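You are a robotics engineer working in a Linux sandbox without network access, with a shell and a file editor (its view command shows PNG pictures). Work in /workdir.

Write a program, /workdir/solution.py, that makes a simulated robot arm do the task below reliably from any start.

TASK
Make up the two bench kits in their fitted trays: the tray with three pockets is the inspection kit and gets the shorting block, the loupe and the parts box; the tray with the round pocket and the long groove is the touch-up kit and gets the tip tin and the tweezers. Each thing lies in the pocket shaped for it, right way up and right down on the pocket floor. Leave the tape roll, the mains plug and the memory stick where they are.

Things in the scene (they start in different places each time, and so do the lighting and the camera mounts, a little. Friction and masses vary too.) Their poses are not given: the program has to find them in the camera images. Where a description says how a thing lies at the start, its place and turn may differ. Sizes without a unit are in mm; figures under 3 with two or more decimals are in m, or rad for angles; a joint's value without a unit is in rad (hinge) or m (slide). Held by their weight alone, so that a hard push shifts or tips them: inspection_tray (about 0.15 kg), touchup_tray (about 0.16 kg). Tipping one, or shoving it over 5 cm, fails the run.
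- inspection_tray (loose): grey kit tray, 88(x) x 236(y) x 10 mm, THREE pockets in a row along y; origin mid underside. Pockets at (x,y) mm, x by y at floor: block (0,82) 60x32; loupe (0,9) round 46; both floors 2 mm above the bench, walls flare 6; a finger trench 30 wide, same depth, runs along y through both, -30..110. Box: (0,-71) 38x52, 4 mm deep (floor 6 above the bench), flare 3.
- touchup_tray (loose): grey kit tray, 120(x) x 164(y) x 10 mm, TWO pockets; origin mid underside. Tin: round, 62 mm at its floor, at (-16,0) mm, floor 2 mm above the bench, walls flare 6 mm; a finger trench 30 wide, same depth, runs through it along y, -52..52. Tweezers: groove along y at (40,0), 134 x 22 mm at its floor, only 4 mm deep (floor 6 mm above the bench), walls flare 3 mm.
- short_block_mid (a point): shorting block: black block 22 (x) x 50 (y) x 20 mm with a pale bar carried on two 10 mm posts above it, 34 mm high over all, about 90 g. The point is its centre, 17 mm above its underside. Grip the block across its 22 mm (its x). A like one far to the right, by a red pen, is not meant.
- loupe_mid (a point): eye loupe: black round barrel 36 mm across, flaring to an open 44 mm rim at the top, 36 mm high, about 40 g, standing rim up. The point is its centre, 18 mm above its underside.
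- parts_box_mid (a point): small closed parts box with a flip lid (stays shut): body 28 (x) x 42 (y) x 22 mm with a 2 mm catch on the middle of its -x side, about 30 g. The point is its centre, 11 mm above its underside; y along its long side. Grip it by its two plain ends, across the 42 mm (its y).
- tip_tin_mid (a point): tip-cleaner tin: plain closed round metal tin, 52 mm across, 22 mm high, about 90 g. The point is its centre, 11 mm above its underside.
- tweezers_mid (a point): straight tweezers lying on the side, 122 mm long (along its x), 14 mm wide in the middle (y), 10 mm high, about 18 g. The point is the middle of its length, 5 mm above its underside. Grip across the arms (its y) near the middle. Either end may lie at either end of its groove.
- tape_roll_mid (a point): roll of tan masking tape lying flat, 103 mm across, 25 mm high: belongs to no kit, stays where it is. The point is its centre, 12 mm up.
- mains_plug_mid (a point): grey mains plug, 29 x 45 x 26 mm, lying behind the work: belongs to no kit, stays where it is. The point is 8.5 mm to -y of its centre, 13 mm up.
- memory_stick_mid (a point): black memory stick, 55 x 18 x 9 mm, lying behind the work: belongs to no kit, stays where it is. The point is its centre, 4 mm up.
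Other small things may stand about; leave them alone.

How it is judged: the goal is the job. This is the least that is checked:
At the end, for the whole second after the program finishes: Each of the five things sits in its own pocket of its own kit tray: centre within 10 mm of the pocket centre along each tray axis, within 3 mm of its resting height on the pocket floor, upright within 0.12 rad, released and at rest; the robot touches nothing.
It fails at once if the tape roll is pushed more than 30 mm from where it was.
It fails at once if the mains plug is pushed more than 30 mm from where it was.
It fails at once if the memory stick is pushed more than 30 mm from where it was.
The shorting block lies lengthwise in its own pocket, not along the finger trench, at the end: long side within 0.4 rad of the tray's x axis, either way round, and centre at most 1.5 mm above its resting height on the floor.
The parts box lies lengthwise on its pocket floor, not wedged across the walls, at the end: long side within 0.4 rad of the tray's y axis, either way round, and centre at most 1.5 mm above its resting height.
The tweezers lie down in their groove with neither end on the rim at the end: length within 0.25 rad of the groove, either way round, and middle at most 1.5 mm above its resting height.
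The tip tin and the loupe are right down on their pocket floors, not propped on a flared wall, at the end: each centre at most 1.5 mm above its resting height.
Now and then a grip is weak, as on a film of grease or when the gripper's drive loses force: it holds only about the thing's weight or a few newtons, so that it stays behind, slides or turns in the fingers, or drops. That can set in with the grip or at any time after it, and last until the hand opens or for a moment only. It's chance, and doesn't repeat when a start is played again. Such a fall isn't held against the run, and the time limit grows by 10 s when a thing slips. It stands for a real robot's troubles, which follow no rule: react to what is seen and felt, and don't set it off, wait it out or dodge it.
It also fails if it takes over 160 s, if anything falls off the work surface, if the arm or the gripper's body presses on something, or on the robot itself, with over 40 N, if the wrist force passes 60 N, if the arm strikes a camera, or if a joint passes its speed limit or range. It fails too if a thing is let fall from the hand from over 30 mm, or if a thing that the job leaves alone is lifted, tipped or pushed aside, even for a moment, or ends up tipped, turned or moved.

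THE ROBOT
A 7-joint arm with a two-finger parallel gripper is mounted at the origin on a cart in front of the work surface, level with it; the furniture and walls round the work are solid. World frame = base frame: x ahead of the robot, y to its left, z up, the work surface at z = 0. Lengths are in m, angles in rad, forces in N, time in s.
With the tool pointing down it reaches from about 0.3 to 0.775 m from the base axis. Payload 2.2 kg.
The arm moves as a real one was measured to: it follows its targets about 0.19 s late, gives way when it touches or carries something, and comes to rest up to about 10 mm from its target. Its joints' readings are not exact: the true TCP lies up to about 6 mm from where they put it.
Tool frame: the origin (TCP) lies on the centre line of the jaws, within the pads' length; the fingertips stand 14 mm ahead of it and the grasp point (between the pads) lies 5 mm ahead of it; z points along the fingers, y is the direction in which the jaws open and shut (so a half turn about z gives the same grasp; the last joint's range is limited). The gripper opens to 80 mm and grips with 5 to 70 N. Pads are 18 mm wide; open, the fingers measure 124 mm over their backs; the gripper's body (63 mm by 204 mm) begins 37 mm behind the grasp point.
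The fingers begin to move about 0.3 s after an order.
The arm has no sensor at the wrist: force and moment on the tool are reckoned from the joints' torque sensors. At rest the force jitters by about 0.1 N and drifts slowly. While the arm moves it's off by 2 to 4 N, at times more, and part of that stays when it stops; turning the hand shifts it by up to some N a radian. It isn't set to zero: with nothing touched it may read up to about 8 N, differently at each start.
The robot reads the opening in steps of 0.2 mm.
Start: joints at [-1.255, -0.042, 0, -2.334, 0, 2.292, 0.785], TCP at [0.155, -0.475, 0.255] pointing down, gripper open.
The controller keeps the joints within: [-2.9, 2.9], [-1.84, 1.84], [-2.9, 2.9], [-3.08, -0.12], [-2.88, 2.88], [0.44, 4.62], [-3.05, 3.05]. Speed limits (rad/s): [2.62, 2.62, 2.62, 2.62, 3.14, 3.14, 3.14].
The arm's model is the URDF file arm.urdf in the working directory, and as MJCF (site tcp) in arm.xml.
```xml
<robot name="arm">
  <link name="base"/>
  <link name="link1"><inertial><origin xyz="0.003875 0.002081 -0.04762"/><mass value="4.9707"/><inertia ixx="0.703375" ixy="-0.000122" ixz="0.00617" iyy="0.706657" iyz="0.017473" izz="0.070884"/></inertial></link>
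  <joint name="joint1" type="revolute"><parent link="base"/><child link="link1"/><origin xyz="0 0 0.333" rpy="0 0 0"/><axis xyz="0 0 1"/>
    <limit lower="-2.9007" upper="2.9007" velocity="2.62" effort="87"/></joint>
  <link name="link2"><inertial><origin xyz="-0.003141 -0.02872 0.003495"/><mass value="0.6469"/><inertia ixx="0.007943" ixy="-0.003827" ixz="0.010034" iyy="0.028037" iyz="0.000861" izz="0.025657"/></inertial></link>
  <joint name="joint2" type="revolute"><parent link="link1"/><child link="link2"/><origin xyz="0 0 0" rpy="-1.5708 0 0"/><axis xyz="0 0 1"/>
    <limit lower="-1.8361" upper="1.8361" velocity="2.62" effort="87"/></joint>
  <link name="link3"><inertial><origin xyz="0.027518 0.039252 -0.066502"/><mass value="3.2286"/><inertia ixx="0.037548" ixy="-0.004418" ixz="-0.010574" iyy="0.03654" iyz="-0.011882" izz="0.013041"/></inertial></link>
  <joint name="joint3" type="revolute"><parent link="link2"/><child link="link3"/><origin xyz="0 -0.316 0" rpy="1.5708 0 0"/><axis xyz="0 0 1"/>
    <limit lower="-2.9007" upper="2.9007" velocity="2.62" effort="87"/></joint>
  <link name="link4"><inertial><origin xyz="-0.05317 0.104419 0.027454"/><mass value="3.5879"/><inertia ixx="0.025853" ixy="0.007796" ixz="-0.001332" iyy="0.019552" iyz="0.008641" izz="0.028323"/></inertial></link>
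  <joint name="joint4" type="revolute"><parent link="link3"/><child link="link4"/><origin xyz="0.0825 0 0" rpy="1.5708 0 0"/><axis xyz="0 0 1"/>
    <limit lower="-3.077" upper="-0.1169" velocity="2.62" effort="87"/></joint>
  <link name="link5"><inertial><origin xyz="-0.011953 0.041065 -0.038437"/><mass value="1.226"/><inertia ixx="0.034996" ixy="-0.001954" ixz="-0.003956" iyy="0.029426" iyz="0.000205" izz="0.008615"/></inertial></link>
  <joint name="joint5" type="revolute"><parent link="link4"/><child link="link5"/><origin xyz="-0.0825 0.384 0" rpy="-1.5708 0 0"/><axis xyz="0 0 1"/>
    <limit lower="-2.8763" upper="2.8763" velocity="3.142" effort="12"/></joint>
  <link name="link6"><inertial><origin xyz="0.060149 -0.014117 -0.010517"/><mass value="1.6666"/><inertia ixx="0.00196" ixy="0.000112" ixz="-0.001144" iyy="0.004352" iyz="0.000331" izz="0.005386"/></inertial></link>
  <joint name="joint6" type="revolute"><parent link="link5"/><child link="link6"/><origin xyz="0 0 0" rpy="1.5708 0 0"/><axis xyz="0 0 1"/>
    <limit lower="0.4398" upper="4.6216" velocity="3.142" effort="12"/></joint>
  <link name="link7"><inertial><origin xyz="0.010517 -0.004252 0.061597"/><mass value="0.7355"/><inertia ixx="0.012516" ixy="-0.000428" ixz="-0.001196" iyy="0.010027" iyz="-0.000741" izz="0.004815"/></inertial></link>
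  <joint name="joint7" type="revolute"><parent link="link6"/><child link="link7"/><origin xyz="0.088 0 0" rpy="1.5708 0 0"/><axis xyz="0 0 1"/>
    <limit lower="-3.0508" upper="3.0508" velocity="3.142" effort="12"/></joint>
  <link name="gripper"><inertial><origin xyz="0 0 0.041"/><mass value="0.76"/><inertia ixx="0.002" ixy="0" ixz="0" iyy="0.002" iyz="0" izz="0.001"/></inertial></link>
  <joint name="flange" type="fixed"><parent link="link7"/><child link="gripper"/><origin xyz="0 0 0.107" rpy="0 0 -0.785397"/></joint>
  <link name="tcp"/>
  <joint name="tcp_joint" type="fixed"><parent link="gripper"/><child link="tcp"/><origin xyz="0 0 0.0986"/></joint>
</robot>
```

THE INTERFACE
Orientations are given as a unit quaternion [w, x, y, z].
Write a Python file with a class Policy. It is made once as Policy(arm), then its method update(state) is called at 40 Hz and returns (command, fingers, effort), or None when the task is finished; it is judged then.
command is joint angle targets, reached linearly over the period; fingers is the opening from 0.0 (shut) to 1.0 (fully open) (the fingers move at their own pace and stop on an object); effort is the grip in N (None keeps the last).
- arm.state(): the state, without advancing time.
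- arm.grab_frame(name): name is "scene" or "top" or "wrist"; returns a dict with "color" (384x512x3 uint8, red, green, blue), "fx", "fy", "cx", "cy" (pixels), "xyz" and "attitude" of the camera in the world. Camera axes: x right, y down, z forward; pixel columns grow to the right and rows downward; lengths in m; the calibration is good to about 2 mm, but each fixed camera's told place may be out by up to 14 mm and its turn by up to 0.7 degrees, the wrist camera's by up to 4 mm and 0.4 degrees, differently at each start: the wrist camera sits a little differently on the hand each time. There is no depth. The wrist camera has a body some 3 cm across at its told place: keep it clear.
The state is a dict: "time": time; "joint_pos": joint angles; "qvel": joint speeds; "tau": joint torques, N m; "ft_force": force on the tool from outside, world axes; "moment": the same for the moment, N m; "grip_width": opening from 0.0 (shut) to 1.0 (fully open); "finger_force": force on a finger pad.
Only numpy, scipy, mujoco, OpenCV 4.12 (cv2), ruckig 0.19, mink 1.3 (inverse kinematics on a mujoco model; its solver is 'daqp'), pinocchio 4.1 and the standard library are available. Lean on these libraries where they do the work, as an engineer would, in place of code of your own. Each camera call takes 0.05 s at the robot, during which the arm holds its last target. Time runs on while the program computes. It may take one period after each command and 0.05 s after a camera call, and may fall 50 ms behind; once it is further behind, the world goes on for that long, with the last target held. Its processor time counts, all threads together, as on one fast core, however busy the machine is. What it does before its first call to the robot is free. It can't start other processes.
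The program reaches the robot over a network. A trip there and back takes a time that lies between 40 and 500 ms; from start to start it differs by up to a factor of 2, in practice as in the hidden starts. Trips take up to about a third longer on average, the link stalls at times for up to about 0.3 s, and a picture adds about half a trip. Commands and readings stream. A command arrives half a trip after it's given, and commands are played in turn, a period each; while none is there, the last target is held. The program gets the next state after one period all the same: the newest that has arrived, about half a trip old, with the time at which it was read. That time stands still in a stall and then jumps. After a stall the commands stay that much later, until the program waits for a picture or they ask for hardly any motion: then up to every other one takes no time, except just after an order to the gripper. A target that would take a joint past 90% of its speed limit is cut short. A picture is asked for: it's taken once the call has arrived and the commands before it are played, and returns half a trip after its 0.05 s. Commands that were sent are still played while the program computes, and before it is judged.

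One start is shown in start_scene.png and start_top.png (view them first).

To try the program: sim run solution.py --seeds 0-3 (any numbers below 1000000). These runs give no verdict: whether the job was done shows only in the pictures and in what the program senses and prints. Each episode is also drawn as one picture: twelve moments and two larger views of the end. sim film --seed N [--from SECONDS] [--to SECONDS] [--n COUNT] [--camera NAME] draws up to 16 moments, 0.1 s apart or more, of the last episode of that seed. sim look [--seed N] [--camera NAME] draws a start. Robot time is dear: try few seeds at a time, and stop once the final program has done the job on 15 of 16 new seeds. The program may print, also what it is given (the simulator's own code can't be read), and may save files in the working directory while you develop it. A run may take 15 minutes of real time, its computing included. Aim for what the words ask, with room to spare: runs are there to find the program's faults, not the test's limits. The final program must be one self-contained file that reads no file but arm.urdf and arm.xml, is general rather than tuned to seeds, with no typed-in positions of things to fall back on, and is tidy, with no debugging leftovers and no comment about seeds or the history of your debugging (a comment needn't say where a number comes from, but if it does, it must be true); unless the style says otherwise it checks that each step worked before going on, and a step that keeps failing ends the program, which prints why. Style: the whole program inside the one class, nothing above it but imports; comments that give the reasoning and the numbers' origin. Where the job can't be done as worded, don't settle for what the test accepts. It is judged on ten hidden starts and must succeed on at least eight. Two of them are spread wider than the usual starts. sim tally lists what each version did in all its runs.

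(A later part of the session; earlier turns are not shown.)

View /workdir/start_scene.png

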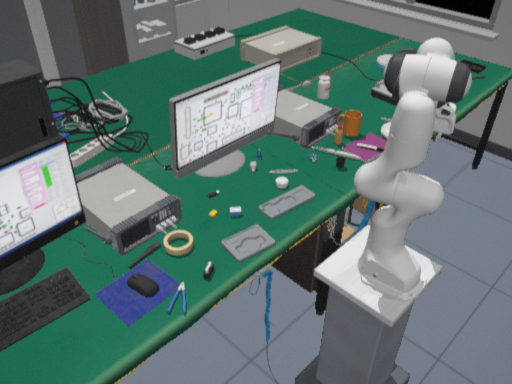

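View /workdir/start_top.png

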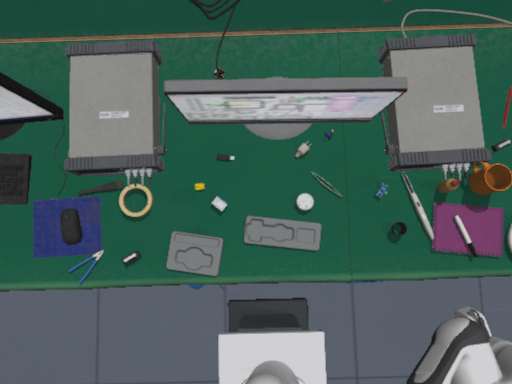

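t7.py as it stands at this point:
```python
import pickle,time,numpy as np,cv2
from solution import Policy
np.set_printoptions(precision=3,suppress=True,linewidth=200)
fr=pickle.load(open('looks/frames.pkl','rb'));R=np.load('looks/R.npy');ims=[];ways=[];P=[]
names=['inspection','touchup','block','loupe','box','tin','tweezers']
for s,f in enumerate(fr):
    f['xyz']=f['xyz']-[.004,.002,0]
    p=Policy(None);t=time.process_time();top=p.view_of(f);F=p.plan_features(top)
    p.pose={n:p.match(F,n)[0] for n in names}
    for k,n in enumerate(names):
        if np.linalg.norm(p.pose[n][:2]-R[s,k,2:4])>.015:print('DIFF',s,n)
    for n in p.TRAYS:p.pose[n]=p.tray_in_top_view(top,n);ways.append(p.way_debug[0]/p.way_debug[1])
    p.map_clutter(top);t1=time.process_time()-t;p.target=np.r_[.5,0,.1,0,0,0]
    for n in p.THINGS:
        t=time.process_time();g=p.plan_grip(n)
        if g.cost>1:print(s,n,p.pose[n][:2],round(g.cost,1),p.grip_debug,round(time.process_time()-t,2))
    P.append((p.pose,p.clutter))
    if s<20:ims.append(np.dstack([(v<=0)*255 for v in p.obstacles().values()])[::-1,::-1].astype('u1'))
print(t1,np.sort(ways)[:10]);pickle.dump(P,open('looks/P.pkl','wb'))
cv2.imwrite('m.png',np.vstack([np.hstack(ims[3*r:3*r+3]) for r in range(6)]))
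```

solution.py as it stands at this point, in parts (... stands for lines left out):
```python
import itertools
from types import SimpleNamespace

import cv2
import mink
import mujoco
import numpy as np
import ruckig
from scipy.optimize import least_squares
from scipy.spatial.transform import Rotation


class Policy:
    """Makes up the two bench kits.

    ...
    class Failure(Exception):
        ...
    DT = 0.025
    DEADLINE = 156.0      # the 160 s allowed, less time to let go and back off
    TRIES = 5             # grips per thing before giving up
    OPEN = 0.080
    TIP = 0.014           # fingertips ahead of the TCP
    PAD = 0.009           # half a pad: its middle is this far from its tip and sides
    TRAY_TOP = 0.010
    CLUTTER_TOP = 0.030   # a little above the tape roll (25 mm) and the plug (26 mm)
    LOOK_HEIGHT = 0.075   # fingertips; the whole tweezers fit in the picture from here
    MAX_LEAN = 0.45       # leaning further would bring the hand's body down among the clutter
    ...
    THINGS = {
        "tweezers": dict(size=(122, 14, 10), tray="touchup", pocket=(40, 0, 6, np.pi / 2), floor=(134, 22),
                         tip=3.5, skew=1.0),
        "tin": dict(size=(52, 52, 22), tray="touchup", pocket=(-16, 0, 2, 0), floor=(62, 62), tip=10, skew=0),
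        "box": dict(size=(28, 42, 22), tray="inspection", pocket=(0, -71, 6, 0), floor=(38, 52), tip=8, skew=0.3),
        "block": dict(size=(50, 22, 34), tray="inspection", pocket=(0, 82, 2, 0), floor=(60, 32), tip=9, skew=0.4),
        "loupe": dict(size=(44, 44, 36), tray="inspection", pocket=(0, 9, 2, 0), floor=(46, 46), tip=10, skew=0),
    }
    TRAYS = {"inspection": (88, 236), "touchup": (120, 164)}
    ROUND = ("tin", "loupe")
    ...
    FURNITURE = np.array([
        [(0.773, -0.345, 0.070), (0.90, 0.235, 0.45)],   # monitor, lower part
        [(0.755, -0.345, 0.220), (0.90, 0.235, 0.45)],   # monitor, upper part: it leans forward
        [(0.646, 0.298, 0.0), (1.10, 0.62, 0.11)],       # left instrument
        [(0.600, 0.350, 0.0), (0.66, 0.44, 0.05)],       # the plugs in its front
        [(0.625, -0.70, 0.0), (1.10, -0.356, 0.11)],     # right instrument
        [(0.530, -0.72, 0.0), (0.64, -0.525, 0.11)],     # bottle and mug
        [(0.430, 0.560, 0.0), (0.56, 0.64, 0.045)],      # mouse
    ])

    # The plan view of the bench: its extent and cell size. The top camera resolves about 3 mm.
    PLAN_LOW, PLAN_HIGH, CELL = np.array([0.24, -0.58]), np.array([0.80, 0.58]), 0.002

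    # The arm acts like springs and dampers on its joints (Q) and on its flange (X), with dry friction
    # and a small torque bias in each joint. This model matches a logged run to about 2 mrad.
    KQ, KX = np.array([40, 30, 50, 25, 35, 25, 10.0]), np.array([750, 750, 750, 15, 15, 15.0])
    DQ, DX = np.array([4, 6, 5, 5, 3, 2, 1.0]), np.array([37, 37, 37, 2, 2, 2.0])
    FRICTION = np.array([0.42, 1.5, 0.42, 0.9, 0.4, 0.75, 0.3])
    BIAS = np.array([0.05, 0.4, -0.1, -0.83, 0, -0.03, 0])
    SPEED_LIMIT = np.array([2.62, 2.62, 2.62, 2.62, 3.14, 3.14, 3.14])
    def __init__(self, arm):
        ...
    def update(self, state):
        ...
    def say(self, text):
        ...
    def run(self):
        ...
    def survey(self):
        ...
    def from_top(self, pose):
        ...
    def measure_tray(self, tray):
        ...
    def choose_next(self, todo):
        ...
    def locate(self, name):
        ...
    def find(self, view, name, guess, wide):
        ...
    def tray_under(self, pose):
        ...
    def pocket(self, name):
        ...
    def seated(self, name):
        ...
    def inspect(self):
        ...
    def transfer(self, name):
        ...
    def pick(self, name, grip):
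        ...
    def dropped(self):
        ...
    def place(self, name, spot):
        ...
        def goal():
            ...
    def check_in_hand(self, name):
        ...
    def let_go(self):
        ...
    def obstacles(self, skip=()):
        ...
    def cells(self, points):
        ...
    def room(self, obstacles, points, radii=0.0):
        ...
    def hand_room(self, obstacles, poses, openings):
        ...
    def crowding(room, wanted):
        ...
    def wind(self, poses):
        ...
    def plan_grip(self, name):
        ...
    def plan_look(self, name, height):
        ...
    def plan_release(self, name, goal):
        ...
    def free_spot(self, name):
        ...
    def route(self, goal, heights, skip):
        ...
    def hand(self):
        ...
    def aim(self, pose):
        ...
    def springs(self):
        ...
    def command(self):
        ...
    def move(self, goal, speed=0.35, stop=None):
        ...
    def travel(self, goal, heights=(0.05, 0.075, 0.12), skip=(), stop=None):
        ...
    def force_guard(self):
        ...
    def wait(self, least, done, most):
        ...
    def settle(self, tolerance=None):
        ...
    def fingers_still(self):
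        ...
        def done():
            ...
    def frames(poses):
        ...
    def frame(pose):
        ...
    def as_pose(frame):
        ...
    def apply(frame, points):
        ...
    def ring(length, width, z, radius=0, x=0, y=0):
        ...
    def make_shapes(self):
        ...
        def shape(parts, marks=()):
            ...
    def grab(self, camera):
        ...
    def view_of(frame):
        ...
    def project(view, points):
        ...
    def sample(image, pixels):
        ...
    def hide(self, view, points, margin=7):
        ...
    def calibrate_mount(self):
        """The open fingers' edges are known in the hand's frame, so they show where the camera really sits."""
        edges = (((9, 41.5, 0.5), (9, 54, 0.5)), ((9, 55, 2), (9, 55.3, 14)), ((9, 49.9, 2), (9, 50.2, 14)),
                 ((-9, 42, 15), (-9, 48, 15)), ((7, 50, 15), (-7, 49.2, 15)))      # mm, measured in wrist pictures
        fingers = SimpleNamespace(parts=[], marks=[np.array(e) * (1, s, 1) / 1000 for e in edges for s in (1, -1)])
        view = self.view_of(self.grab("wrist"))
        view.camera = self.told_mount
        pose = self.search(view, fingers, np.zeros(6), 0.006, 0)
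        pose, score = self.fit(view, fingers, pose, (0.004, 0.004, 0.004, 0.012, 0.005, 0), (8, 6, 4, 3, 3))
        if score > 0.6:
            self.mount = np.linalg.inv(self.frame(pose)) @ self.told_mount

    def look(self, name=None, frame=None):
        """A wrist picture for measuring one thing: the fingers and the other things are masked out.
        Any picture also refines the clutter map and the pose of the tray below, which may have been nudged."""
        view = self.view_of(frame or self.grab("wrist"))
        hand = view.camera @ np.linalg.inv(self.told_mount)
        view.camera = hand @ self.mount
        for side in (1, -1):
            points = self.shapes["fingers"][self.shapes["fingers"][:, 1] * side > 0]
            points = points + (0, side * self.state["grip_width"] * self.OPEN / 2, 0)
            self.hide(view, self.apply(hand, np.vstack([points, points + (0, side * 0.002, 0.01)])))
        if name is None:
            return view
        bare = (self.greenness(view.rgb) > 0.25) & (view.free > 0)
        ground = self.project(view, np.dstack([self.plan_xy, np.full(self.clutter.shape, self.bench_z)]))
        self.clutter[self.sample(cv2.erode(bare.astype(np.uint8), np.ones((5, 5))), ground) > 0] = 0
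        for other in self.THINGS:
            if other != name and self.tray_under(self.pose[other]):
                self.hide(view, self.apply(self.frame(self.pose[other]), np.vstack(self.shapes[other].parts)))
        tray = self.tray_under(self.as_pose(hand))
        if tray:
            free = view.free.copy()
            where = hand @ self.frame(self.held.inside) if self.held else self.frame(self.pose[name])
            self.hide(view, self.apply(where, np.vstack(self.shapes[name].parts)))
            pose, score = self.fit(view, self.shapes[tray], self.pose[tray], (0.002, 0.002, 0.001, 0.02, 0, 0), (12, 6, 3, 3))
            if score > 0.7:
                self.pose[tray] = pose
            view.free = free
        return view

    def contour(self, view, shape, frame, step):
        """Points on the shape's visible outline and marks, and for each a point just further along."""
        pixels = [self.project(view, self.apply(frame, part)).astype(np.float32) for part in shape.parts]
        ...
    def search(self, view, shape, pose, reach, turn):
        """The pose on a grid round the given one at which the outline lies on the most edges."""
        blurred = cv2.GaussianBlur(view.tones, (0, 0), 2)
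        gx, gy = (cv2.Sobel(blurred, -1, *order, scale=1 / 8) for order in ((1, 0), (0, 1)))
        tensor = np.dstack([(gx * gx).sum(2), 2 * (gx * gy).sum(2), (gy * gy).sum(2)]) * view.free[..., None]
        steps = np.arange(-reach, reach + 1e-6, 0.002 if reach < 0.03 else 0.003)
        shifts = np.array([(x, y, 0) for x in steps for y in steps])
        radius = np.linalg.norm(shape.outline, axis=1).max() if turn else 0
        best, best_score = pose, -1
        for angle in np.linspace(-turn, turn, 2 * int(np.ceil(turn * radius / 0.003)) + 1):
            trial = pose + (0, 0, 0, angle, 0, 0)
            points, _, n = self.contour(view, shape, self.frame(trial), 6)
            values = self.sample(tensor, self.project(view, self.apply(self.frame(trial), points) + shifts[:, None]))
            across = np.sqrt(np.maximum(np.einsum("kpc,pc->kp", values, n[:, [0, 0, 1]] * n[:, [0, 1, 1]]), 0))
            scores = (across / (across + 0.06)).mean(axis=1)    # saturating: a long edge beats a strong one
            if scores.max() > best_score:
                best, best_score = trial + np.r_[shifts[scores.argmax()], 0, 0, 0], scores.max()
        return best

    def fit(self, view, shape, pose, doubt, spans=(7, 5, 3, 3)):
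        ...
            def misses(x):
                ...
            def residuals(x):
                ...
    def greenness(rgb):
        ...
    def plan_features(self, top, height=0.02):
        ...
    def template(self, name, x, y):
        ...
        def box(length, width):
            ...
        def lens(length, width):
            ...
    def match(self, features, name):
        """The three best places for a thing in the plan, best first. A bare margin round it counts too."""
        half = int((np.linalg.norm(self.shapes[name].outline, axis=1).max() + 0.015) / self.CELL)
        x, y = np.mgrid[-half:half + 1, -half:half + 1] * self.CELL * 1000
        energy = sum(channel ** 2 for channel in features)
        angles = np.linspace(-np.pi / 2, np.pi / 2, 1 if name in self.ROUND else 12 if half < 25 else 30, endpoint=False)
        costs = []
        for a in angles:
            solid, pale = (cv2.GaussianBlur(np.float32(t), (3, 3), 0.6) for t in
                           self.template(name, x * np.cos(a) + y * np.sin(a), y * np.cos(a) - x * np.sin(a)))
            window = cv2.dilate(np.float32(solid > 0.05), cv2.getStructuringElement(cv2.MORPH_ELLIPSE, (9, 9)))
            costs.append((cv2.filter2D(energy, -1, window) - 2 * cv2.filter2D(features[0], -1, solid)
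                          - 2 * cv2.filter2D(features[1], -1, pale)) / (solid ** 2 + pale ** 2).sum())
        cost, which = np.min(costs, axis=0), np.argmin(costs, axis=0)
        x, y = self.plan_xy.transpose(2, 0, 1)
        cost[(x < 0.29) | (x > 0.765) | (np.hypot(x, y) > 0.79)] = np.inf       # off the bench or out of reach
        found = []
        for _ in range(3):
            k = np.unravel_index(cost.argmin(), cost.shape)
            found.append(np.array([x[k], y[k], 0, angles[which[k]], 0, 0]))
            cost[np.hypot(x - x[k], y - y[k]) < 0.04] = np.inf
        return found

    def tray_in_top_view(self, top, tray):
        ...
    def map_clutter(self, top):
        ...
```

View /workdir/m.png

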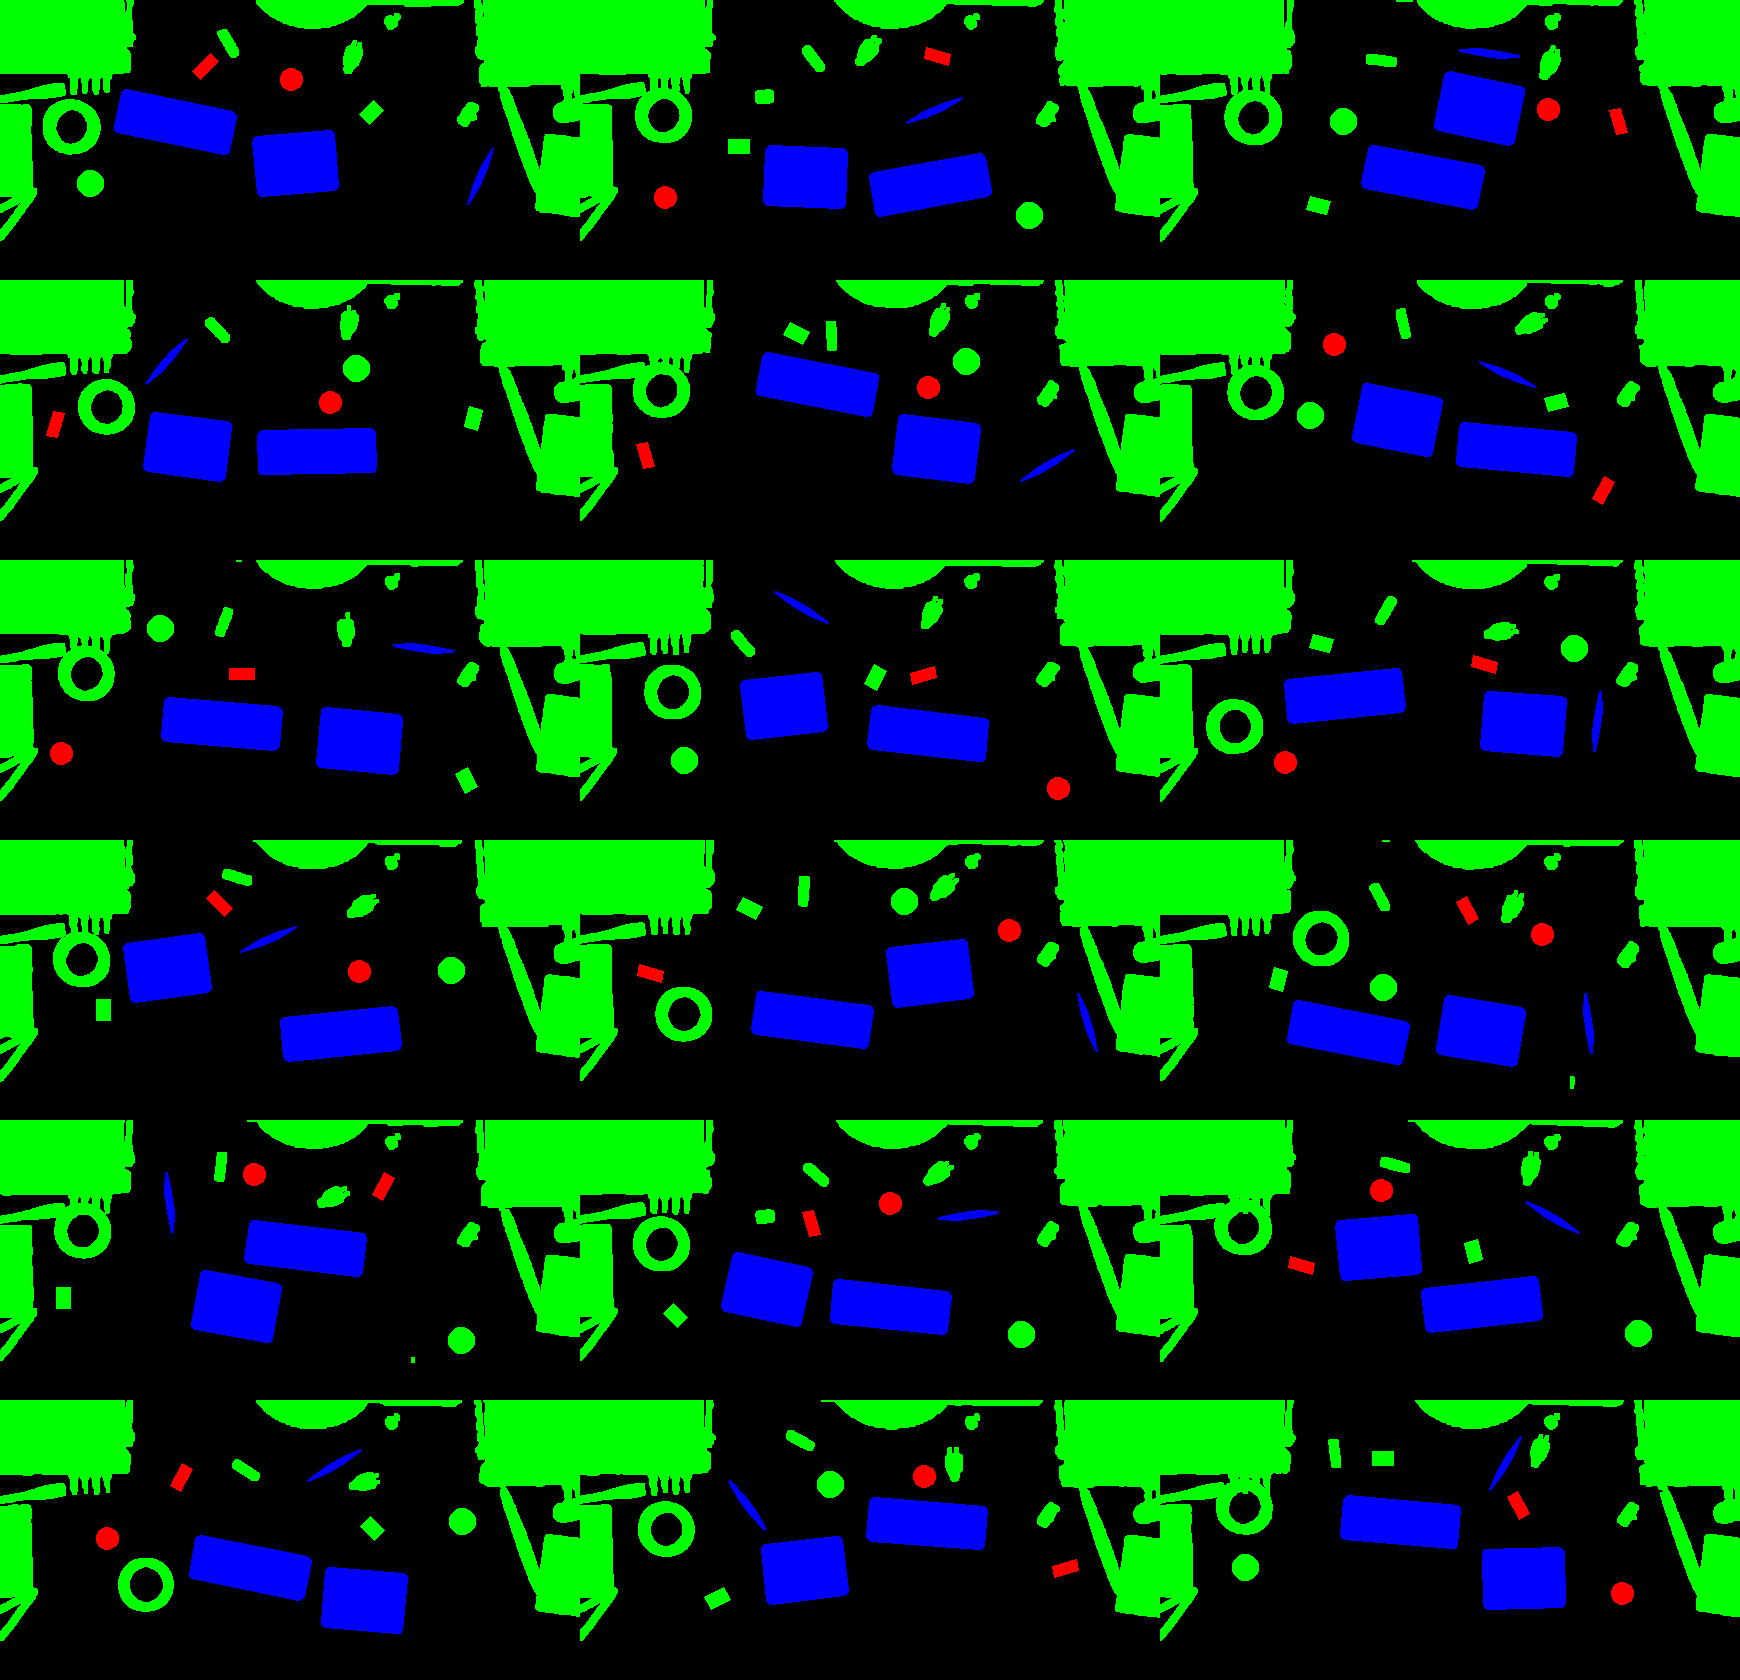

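```bash
cd /workdir; python - <<'E'
s=open('solution.py').read()
s=s.replace("from scipy.optimize","from scipy import fft\nfrom scipy.optimize")
s=s.replace("""        energy = sum(channel ** 2 for channel in features)
""","""        size = features[0].shape
        # Sum of squared differences under the window, at all places at once, by FFT.
        spectra = fft.rfft2(np.float32([sum(f ** 2 for f in features), -2 * features[0], -2 * features[1]]))
""")
a=s.index("            costs.append((cv2.filter2D");b=s.index("        cost, which =")
s=s[:a]+"""            squares = fft.irfft2((spectra * fft.rfft2(np.array([window, solid, pale]), size).conj()).sum(axis=0), size)
            costs.append(np.roll(squares, half, axis=(0, 1)) / (solid ** 2 + pale ** 2).sum())
"""+s[b:]
s=s.replace("np.array([0.24, -0.58]), np.array([0.80, 0.58]), 0.002","np.array([0.24, -0.6]), np.array([0.815, 0.599]), 0.002")
open('solution.py','w').write(s)
E
python t7.py | egrep "DIFF|^[0-9]+\.[0-9]"
cat > dev.py <<'E'
import sys;sys.path.insert(0,'/workdir')
import solution,pickle,os,cv2,numpy as np,time
np.set_printoptions(precision=1,suppress=True,linewidth=200)
class Policy(solution.Policy):
    def __init__(s,arm):
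        super().__init__(arm);s.log=[];s.fits=[];s.frs=[];s.txt=[]
    def note(s,*a):s.txt.append(f"{s.state['time']:6.1f} "+' '.join(str(x) for x in a))
    def say(s,t):super().say(t);s.note('>>',t)
    def grab(s,c):
        f=super().grab(c);s.frs.append(dict(f,name=c,st=s.state,pose={k:v.copy() for k,v in s.pose.items()},held=s.held and dict(vars(s.held))));return f
    def fit(s,view,shape,pose,*a):
        p,q=super().fit(view,shape,pose,*a);n=[k for k,v in s.shapes.items() if v is shape] or ['fingers']
        s.fits.append((len(s.frs)-1,n[0],s.contour(view,shape,s.frame(p),4)[1],q));s.note('  fit',len(s.frs)-1,n[0],p*1e3,round(q,2),'d',(p-pose)*1e3);return p,q
    def seated(s,n):
        r=super().seated(n);l=s.as_pose(np.linalg.inv(s.pocket(n))@s.frame(s.pose[n]))
        if abs(l[:2]).max()<.04:s.note('POCKET',n,l*1e3,r)
        return r
    def pick(s,n,g):
        s.note('PICK',n,round(g.cost,1),s.grip_debug*1e3,round(g.opening*1e3));r=yield from super().pick(n,g)
        s.note(' picked',r,round(s.state['grip_width']*80,1),round(s.state['finger_force'],1),'err',(s.hand()[:3,3]-s.target[:3])*1e3,s.held and s.held.inside*1e3);return r
    def let_go(s):
        s.note(' letgo err',(s.hand()[:3,3]-s.target[:3])*1e3,'F',s.state['ft_force'],round(s.state['grip_width']*80,1),round(s.state['finger_force'],1));yield from super().let_go()
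    def update(s,st):
        try:o=super().update(st)
        except Exception:
            s.save();raise
        if o is None:s.save()
        else:
            s.log.append((st,o,s.target.copy(),s.held and s.held.name))
            if st['time']>158 and not hasattr(s,'saved'):s.save()
        return o
    def save(s):
        s.saved=1;d='/workdir/runs/';os.makedirs(d,exist_ok=True)
        g=lambda im:cv2.resize(im,(128,96),interpolation=cv2.INTER_AREA).astype('f4')
        key='%04d'%(int(abs(s.frs[0]['xyz']).sum()*1e6)%10000)
        pickle.dump((s.log,s.frs,s.fits,s.txt,s.mount,s.told_mount),open(d+key+'.pkl','wb'));open(d+key+'.txt','w').write('\n'.join(s.txt)+'\n');print('log',key,'delay',round(np.median(s.delays),2))
E
cat > show.py <<'E'
import pickle,sys,cv2,numpy as np
log,frs,fits,txt,*_=pickle.load(open(f'runs/{sys.argv[1]}.pkl','rb'))
idx=[int(a) for a in sys.argv[2:]] or list(range(3,len(frs)));ims=[]
for i in idx:
    im=frs[i]['color'][...,::-1].copy()
    for k,n,uv,q in fits:
        if k==i:
            for u in uv:cv2.circle(im,(int(round(u[0])),int(round(u[1]))),0,(0,0,255) if q>.55 else (0,255,255),-1)
    cv2.putText(im,f"{i} t={frs[i]['st']['time']:.1f}",(5,15),0,.5,(0,255,255));ims.append(im)
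w=4 if len(ims)>9 else 3 if len(ims)>4 else 2
while len(ims)%w:ims.append(0*im)
cv2.imwrite('m.png',np.vstack([np.hstack(ims[r:r+w]) for r in range(0,len(ims),w)]))
E
sim run dev.py --seeds 0; cat runs/*.txt
```

```text
1.0270173440000008 [1.658 1.661 1.67  1.691 1.703 1.719 1.728 1.75  1.75  1.768]
seed 0: ran (27.76 s, 2.91 s of it while the program computed)
  peaks (forces smoothed over 0.04 s; joint_speed as a share of its limit): {'wrist_N': 6.2, 'joint_speed': 0.45}
  printed:
      20.4 s  tweezers not seen where expected (match 0.54)
      21.9 s  tweezers not seen where expected (match 0.36)
      24.6 s  tweezers not seen where expected (match 0.12)
      25.9 s  tweezers not seen where expected (match 0.35)
      25.9 s  giving up: can't find the tweezers
    log 1194 delay 0.21
seed 0 drawn, picture: /workdir/pics/film_4_0.png
1 run
   0.4   fit 1 inspection [ 558.3  230.5    0.  -206.4    0.     0. ] 1.0 d [0.3 4.5 0.  3.1 0.  0. ]
   0.4   fit 1 touchup [476.1 -10.8   0.   91.7   0.    0. ] 1.0 d [  0.1  -0.8   0.  -13.1   0.    0. ]
   3.7   fit 2 fingers [-7.1  0.6 -1.2  3.9  0.7  0. ] 0.65 d [-1.1  0.6 -1.2  3.9  0.7  0. ]
   3.9   fit 3 touchup [480.1 -15.1   4.4 115.3   0.    0. ] 1.0 d [ 0.9 -1.3  4.4 -6.4  0.   0. ]
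   5.7   fit 4 inspection [ 560.7  227.5    4.8 -168.7    0.     0. ] 1.0 d [2.4 3.  4.8 7.7 0.  0. ]
   8.5   fit 5 tweezers [ 452.1 -392.4    3.6 -385.4    0.     0. ] 0.76 d [ 0.4 -0.8 -1.  -9.3  0.   0. ]
   8.5   fit 5 tweezers [ 451.7 -391.7    3.1 2729.7    0.     0. ] 0.75 d [ -0.1  -0.2  -1.5 -35.8   0.    0. ]
   8.5 PICK tweezers 0.0 [   0.     0.     0.     0.     9.    18.5   81.4 1000. ] 32
  13.0  picked True 12.9 24.8 err [-0.  -0.5 -0.1] [-0.2  0.  -3.4 -3.   5.2 -0.8]
  15.9   fit 6 touchup [475.2 -19.3   5.3 114.1   0.    0. ] 0.63 d [-4.9 -4.2  0.9 -1.1  0.   0. ]
  15.9   fit 6 tweezers [ 2.3 -1.1 -3.2 -3.   5.2 23.6] 0.32 d [ 2.5 -1.1  0.2  0.   0.  24.4]
  18.4  letgo err [0.1 0.1 3. ] F [ 1.   2.4 -3.6] 12.2 25.0
  20.4   fit 7 touchup [474.5 -19.6   3.5 118.1   0.    0. ] 0.98 d [-5.6 -4.5 -0.9  2.8  0.   0. ]
  20.4   fit 7 tweezers [  521.5    -8.2    11.5 -1586.9     0.      0. ] 0.46 d [-0.4 -1.8  0.2 -2.   0.   0. ]
  20.4   fit 7 tweezers [ 521.6   -2.7   11.9 1577.7    0.     0. ] 0.54 d [-0.3  3.7  0.5 21.   0.   0. ]
  20.4 >> tweezers not seen where expected (match 0.54)
  21.9   fit 8 touchup [475.  -19.8   3.3 119.8   0.    0. ] 1.0 d [ 0.5 -0.2 -0.2  1.7  0.   0. ]
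  21.9   fit 8 tweezers [  463.8    46.8    10.9 -3047.3     0.      0. ] 0.34 d [  0.9  -2.9  -0.5 -20.2   0.    0. ]
  21.9   fit 8 tweezers [464.5  46.9  10.8  78.5   0.    0. ] 0.36 d [  1.7  -2.8  -0.6 -36.    0.    0. ]
  21.9 >> tweezers not seen where expected (match 0.36)
  24.6   fit 9 tweezers [  313.6  -402.8     4.5 -1301.2     0.      0. ] 0.12 d [ -0.4  -0.8  -0.1 -30.4   0.    0. ]
  24.6   fit 9 tweezers [ 314.8 -399.2    4.9 1881.8    0.     0. ] 0.1 d [ 0.7  2.7  0.3 11.   0.   0. ]
  24.6 >> tweezers not seen where expected (match 0.12)
  25.9   fit 10 tweezers [  291.8  -365.9     4.6 -1593.8     0.      0. ] 0.32 d [ 0.8  0.1  0.  26.1  0.   0. ]
  25.9   fit 10 tweezers [ 291.9 -364.7    4.5 1547.8    0.     0. ] 0.35 d [ 0.8  1.2 -0.1 26.   0.   0. ]
  25.9 >> tweezers not seen where expected (match 0.35)
  25.9 >> giving up: can't find the tweezers
```

```bash
cd /workdir; python show.py 1194 2 5 6 7
```

View /workdir/m.png

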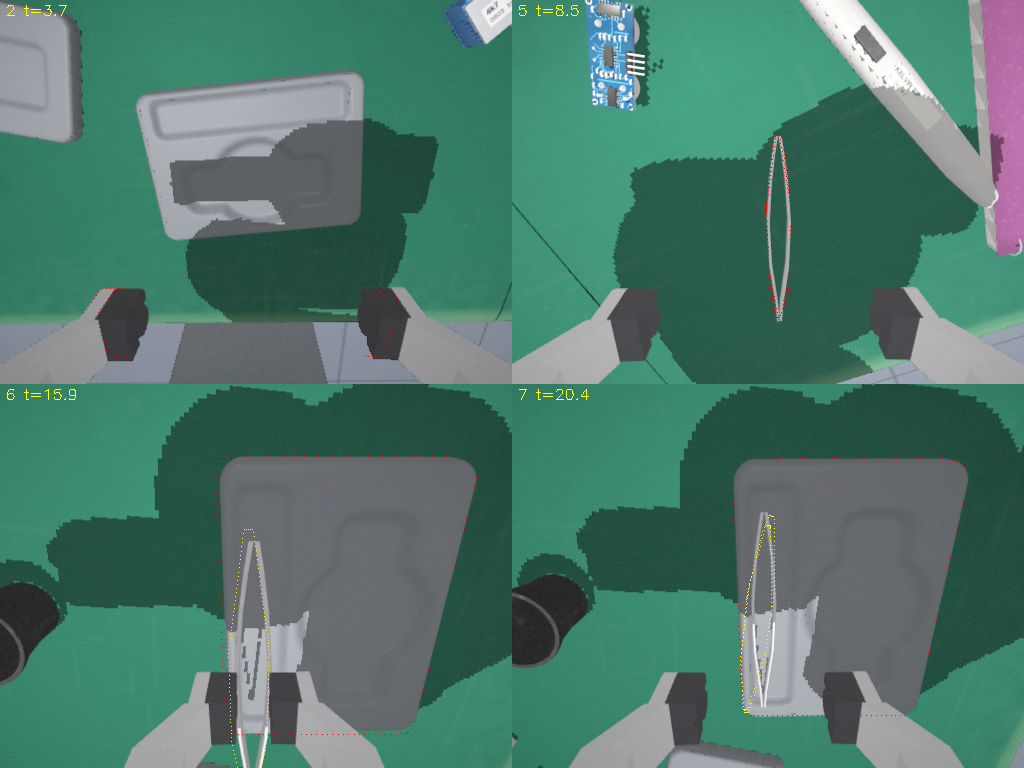

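```bash
cd /workdir; python - <<'E'
s=open('solution.py').read()
a=s.index("        pose = self.search(view, fingers, np.zeros(6)");b=s.index("    def look(")
s=s[:a]+"""        starts = [self.search(view, fingers, np.array([0, 0, z, 0, 0, 0]), 0.006, 0) for z in np.arange(-2, 3) * 0.0025]
        pose, score = max((self.fit(view, fingers, start, (0.004, 0.004, 0.004, 0.012, 0.005, 0)) for start in starts),
                          key=lambda fit: fit[1])
        if score > 0.75:
            self.mount = np.linalg.inv(self.frame(pose)) @ self.told_mount

"""+s[b:]
s=s.replace("""            view.free = free
        return view
""","""            view.free = free
        for tray in self.TRAYS:     # a tray's bold outline would outshine a pale thing lying near it
            rim = self.project(view, self.apply(self.frame(self.pose[tray]), self.shapes[tray].parts[0]))
            cv2.polylines(view.free, [cv2.convexHull(rim.clip(-5000, 5000).round().astype(np.int32))], True, 0, 11)
        return view
""")
s=s.replace("0.002 if reach < 0.03 else 0.003","0.001 if reach < 0.01 else 0.002 if reach < 0.03 else 0.003")
open('solution.py','w').write(s)
E
cat > t8.py <<'E'
import pickle,dev,numpy as np
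log,frs,fits,txt,mount,told=pickle.load(open('runs/1194.pkl','rb'))
for i in (1,2,4,5):
    p=dev.Policy(None);p.state=frs[i]['st'];p.grab=lambda c:frs[i];p.told_mount=p.mount=told;p.calibrate_mount();print(*p.txt,sep='\n')
E
python t8.py; rm runs/*; sim run dev.py --seeds 0; cat runs/*.txt
```

```text
   0.4   fit -1 fingers [-3.8  2.9 -4.5  0.2  0.1  0. ] 0.28 d [ 1.2 -0.1  0.5  0.2  0.1  0. ]
   0.4   fit -1 fingers [-7.1  0.5 -1.2  1.4  0.4  0. ] 0.65 d [-1.1 -0.5  1.3  1.4  0.4  0. ]
   0.4   fit -1 fingers [-7.1  0.5 -1.1  1.   0.4  0. ] 0.65 d [-1.1  0.5 -1.1  1.   0.4  0. ]
   0.4   fit -1 fingers [-3.7 -2.   2.9  4.5  1.   0. ] 0.97 d [0.3 0.  0.4 4.5 1.  0. ]
   0.4   fit -1 fingers [-3.7 -2.   2.9  4.5  1.   0. ] 0.96 d [-1.7  1.  -2.1  4.5  1.   0. ]
   3.7   fit -1 fingers [-7.1 -4.6 -1.3  5.6  0.7  0. ] 0.64 d [-1.1 -0.6  3.7  5.6  0.7  0. ]
   3.7   fit -1 fingers [-7.1 -4.6 -1.3  5.5  0.7  0. ] 0.64 d [-1.1  0.4  1.2  5.5  0.7  0. ]
   3.7   fit -1 fingers [-7.1  0.6 -1.2  3.9  0.7  0. ] 0.65 d [-1.1  0.6 -1.2  3.9  0.7  0. ]
   3.7   fit -1 fingers [-3.6 -2.   3.   5.6  1.1  0. ] 0.96 d [0.4 0.  0.5 5.6 1.1 0. ]
   3.7   fit -1 fingers [-3.6 -2.   3.   5.7  1.1  0. ] 0.94 d [-1.6  1.  -2.   5.7  1.1  0. ]
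   5.7   fit -1 fingers [-7.1 -4.6 -1.4  5.9  0.6  0. ] 0.64 d [-1.1  0.4  3.6  5.9  0.6  0. ]
   5.7   fit -1 fingers [-7.1 -4.6 -1.3  6.   0.6  0. ] 0.64 d [-1.1  0.4  1.2  6.   0.6  0. ]
   5.7   fit -1 fingers [-7.1 -4.6 -1.3  6.   0.6  0. ] 0.64 d [-1.1 -0.6 -1.3  6.   0.6  0. ]
   5.7   fit -1 fingers [-3.6 -2.   3.1  4.9  0.7  0. ] 0.9 d [ 0.4 -0.   0.6  4.9  0.7  0. ]
   5.7   fit -1 fingers [-3.6 -2.   3.1  5.1  0.7  0. ] 0.89 d [-1.6 -1.  -1.9  5.1  0.7  0. ]
   8.5   fit -1 fingers [-3.8 -2.2 -5.   0.2 -0.   0. ] 0.2 d [ 1.2 -0.2 -0.   0.2 -0.   0. ]
   8.5   fit -1 fingers [-7.1 -4.6 -1.3  5.3  0.6  0. ] 0.64 d [-1.1  0.4  1.2  5.3  0.6  0. ]
   8.5   fit -1 fingers [-7.1  0.5 -1.2  3.   0.5  0. ] 0.68 d [-1.1  0.5 -1.2  3.   0.5  0. ]
   8.5   fit -1 fingers [-3.6 -2.   3.   4.7  0.8  0. ] 0.94 d [ 0.4 -0.   0.5  4.7  0.8  0. ]
   8.5   fit -1 fingers [-3.6 -2.   3.   4.5  0.8  0. ] 0.94 d [-0.6 -0.  -2.   4.5  0.8  0. ]
seed 0: ran (92.09 s, 2.54 s of it while the program computed)
  peaks (forces smoothed over 0.04 s; joint_speed as a share of its limit): {'wrist_N': 6.07, 'joint_speed': 0.61}
  printed:
      19.5 s  tweezers seated
      33.8 s  tin seated
      45.5 s  box seated
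      62.0 s  block seated
      68.3 s  bad grip on the loupe: 34 mm wide
      73.3 s  bad grip on the loupe: 34 mm wide
      78.3 s  bad grip on the loupe: 34 mm wide
      83.7 s  bad grip on the loupe: 34 mm wide
      88.7 s  bad grip on the loupe: 34 mm wide
      90.6 s  giving up: the loupe is not in its pocket after 5 tries
    log 1194 delay 0.21
seed 0 drawn, picture: /workdir/pics/film_5_0.png
1 run
   0.4   fit 1 inspection [ 558.3  230.5    0.  -206.4    0.     0. ] 1.0 d [0.3 4.5 0.  3.1 0.  0. ]
   0.4   fit 1 touchup [476.1 -10.8   0.   91.7   0.    0. ] 1.0 d [  0.1  -0.8   0.  -13.1   0.    0. ]
   3.3   fit 2 fingers [-7.1 -4.6 -1.3  5.9  0.7  0. ] 0.64 d [-1.1  0.4  3.7  5.9  0.7  0. ]
   3.3   fit 2 fingers [-7.1 -4.6 -1.3  6.   0.7  0. ] 0.64 d [-1.1  0.4  1.2  6.   0.7  0. ]
   3.3   fit 2 fingers [-7.1  0.5 -1.2  3.7  0.7  0. ] 0.65 d [-1.1  0.5 -1.2  3.7  0.7  0. ]
   3.3   fit 2 fingers [-3.6 -2.   3.   5.6  1.1  0. ] 0.94 d [ 0.4 -0.   0.5  5.6  1.1  0. ]
   3.3   fit 2 fingers [-3.6 -2.   3.   5.6  1.2  0. ] 0.94 d [-1.6  1.  -2.   5.6  1.2  0. ]
   3.7   fit 3 touchup [476.6 -12.7   0.2 113.8   0.    0. ] 1.0 d [ 0.4  1.1  0.2 -7.8  0.   0. ]
   5.5   fit 4 inspection [ 557.2  229.9    0.6 -170.3    0.     0. ] 1.0 d [-1.1 -0.5  0.6  6.   0.   0. ]
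   8.2   fit 5 tweezers [ 450.5 -388.    -0.4 -419.     0.     0. ] 0.74 d [-1.5  1.1 -0.8 -0.1  0.   0. ]
   8.2   fit 5 tweezers [ 449.7 -388.1   -1.8 2734.2    0.     0. ] 0.88 d [-2.2  1.  -2.2 11.5  0.   0. ]
   8.2 PICK tweezers 0.0 [3141.6    0.     0.     0.     9.    17.3   84.3 1000. ] 32
  12.2  picked True 12.8 25.2 err [ 1.1 -0.   0.7] [  -1.     0.    -4.2 3140.9   -1.1    2.6]
  15.1   fit 6 touchup [475.5 -15.7  -1.1 113.1   0.    0. ] 0.97 d [-1.  -3.  -1.3 -0.7  0.   0. ]
  15.1   fit 6 tweezers [   1.8   -0.3   -4.3 3140.9   -1.1    4.9] 0.52 d [ 2.8 -0.3 -0.1  0.   0.   2.3]
  17.5  letgo err [ 1.1 -0.2  4.8] F [ 1.   1.4 -1.7] 12.8 26.5
  19.5   fit 7 touchup [480.2 -15.3  -0.9 116.7   0.    0. ] 0.99 d [4.6 0.4 0.2 3.6 0.  0. ]
  19.5   fit 7 tweezers [ 520.2  -11.5    6.4 1595.1    0.     0. ] 0.62 d [-0.2 -0.1 -1.3 -2.1  0.   0. ]
  19.5   fit 7 tweezers [ 520.8  -11.9    7.4 4726.2    0.     0. ] 0.58 d [  0.4  -0.5  -0.4 -12.6   0.    0. ]
  19.5 POCKET tweezers [ -0.9  -0.2   1.3 -92.4  -0.    0. ] True
  19.5 >> tweezers seated
  21.8   fit 8 tin [  430.2   399.6    -0.6 -1570.8     0.      0. ] 0.93 d [-0.3 -0.2 -1.   0.   0.   0. ]
  21.8 PICK tin 0.0 [ 261.8    0.     0.     0.     9.     9.3   65.8 1000. ] 70
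  26.2  picked True 51.6 25.0 err [ 0.3  0.  -0.2] [  -0.     0.    -9.8 -258.9    1.5   -3.3]
  29.3   fit 9 touchup [480.  -12.8  -0.2 114.9   0.    0. ] 0.96 d [-0.1  2.4  0.7 -1.8  0.   0. ]
  29.3   fit 9 tin [  -0.3    0.1   -9.6 -258.9    1.5  -16.3] 0.97 d [ -0.3   0.1   0.2   0.    0.  -12.9]
  31.7  letgo err [0.7 0.3 1.5] F [-4.7  1.3 -2.8] 51.6 25.2
  33.8   fit 10 touchup [480.7 -12.5  -0.2 110.1   0.    0. ] 0.99 d [ 0.7  0.3 -0.1 -4.8  0.   0. ]
  33.8   fit 10 tin [ 465.7  -13.8    0.8 -409.     0.     0. ] 0.97 d [-1.2  0.5 -0.6  0.   0.   0. ]
  33.8 POCKET tin [   0.9    0.4   -1.  -519.    -0.     0. ] True
  33.8 >> tin seated
  35.6   fit 11 box [ 578.5 -163.8    0.8  762.8    0.     0. ] 1.0 d [  0.1   0.8   0.4 -22.6   0.    0. ]
  35.6 PICK box 0.0 [   0.     0.     0.     0.     9.    33.   121.5 1000. ] 60
  38.8  picked True 42.2 25.0 err [ 0.6 -0.3 -0. ] [-0.2  0.  -8.   0.9  1.5  0.8]
  41.4   fit 12 inspection [ 554.4  228.     0.8 -172.4    0.     0. ] 1.0 d [-2.9 -2.   0.2 -2.1  0.   0. ]
  41.4   fit 12 box [-0.8 -0.  -8.2  0.9  1.5  5.1] 1.0 d [-0.6 -0.  -0.3  0.   0.   4.2]
  43.3  letgo err [0.2 0.2 2.3] F [-3.1  2.3 -3.6] 42.2 25.0
  45.5   fit 13 inspection [ 554.7  228.     0.3 -169.5    0.     0. ] 0.93 d [ 0.3 -0.  -0.4  3.   0.   0. ]
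  45.5   fit 13 box [ 542.6  158.3    6.7 -173.9    0.     0. ] 0.85 d [ 0.2  0.1 -0.4 -1.3  0.   0. ]
  45.5 POCKET box [-0.2  0.3  0.4 -4.5 -0.   0. ] True
  45.5 >> box seated
  47.2   fit 14 block [ 667.2  171.    -0.5 -858.1    0.     0. ] 0.84 d [ 0.3 -0.5 -0.9 27.3  0.   0. ]
  47.2 PICK block 0.0 [   0.     0.     0.     0.     9.    24.1   14.2 1000. ] 40
  51.1  picked True 21.7 25.0 err [ 0.5 -0.4  0.6] [-0.6  0.  -9.6 -0.4  0.6  1.7]
  57.2   fit 15 inspection [ 555.7  228.5    0.7 -172.     0.     0. ] 1.0 d [ 1.   0.6  0.4 -2.5  0.   0. ]
  57.2   fit 15 block [-0.9 -0.  -9.3 -0.4  0.6 41. ] 0.82 d [-0.3 -0.   0.3  0.   0.  39.3]
  59.9  letgo err [-0.1 -1.2  1.4] F [ 4.5 -4.6 -4.7] 21.7 25.0
  62.0   fit 16 inspection [ 555.9  228.3    0.9 -172.2    0.     0. ] 1.0 d [ 0.2 -0.2  0.2 -0.2  0.   0. ]
  62.0   fit 16 block [ 569.7  308.     1.4 2959.5    0.     0. ] 0.89 d [ 2.  -0.2 -0.6 -9.4  0.   0. ]
  62.0 POCKET block [  -0.1   -1.1   -1.5 3131.7   -0.     0. ] True
  62.0 >> block seated
  64.8   fit 17 loupe [  643.3    -3.4    -3.7 -1570.8     0.      0. ] 0.86 d [ 1.6 -0.2 -4.1  0.   0.   0. ]
  64.8 PICK loupe 0.0 [4450.6    0.     0.     0.     9.    21.9   56.7 1000. ] 62
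  68.3 >> bad grip on the loupe: 34 mm wide
  68.3  picked False 33.9 24.6 err [0.4 0.3 0.6] None
  68.3  letgo err [0.4 0.3 0.6] F [ 4.8 -5.  -4.3] 33.9 24.6
  70.3   fit 18 loupe [  643.7    -3.6    -4.3 -1570.8     0.      0. ] 0.85 d [ 0.4 -0.2 -0.6  0.   0.   0. ]
  70.3 PICK loupe 0.0 [4450.6    0.     0.     0.     9.    21.3   56.3 1000. ] 62
  73.3 >> bad grip on the loupe: 34 mm wide
  73.3  picked False 33.9 24.6 err [-0.3  0.5  1.2] None
  73.3  letgo err [-0.3  0.5  1.2] F [ 4.9 -4.7 -5. ] 33.9 24.6
  75.3   fit 19 loupe [  643.8    -3.6    -4.3 -1570.8     0.      0. ] 0.84 d [ 0.  -0.1 -0.1  0.   0.   0. ]
  75.3 PICK loupe 0.0 [4450.6    0.     0.     0.     9.    21.3   56.2 1000. ] 62
  78.3 >> bad grip on the loupe: 34 mm wide
  78.3  picked False 33.9 24.6 err [-0.3  0.6  1.3] None
  78.3  letgo err [-0.3  0.6  1.3] F [ 4.1 -3.8 -5.2] 33.9 24.6
  80.7   fit 20 loupe [  643.6    -3.7    -4.4 -1570.8     0.      0. ] 0.82 d [-0.1 -0.  -0.1  0.   0.   0. ]
  80.7 PICK loupe 0.0 [4450.6    0.     0.     0.     9.    21.2   56.4 1000. ] 62
  83.7 >> bad grip on the loupe: 34 mm wide
  83.7  picked False 33.9 24.6 err [-0.3  0.6  1.3] None
  83.7  letgo err [-0.3  0.6  1.3] F [ 4.1 -4.4 -4.7] 33.9 24.6
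  85.7   fit 21 loupe [  643.6    -3.7    -4.4 -1570.8     0.      0. ] 0.82 d [-0.  -0.1  0.   0.   0.   0. ]
  85.7 PICK loupe 0.0 [4450.6    0.     0.     0.     9.    21.2   56.4 1000. ] 62
  88.7 >> bad grip on the loupe: 34 mm wide
  88.7  picked False 33.9 24.6 err [-0.3  0.6  1.2] None
  88.7  letgo err [-0.3  0.6  1.2] F [ 3.9 -5.3 -5.3] 33.9 24.6
  90.6   fit 22 loupe [  643.7    -3.7    -4.5 -1570.8     0.      0. ] 0.82 d [ 0.1 -0.  -0.1  0.   0.   0. ]
  90.6 >> giving up: the loupe is not in its pocket after 5 tries
```

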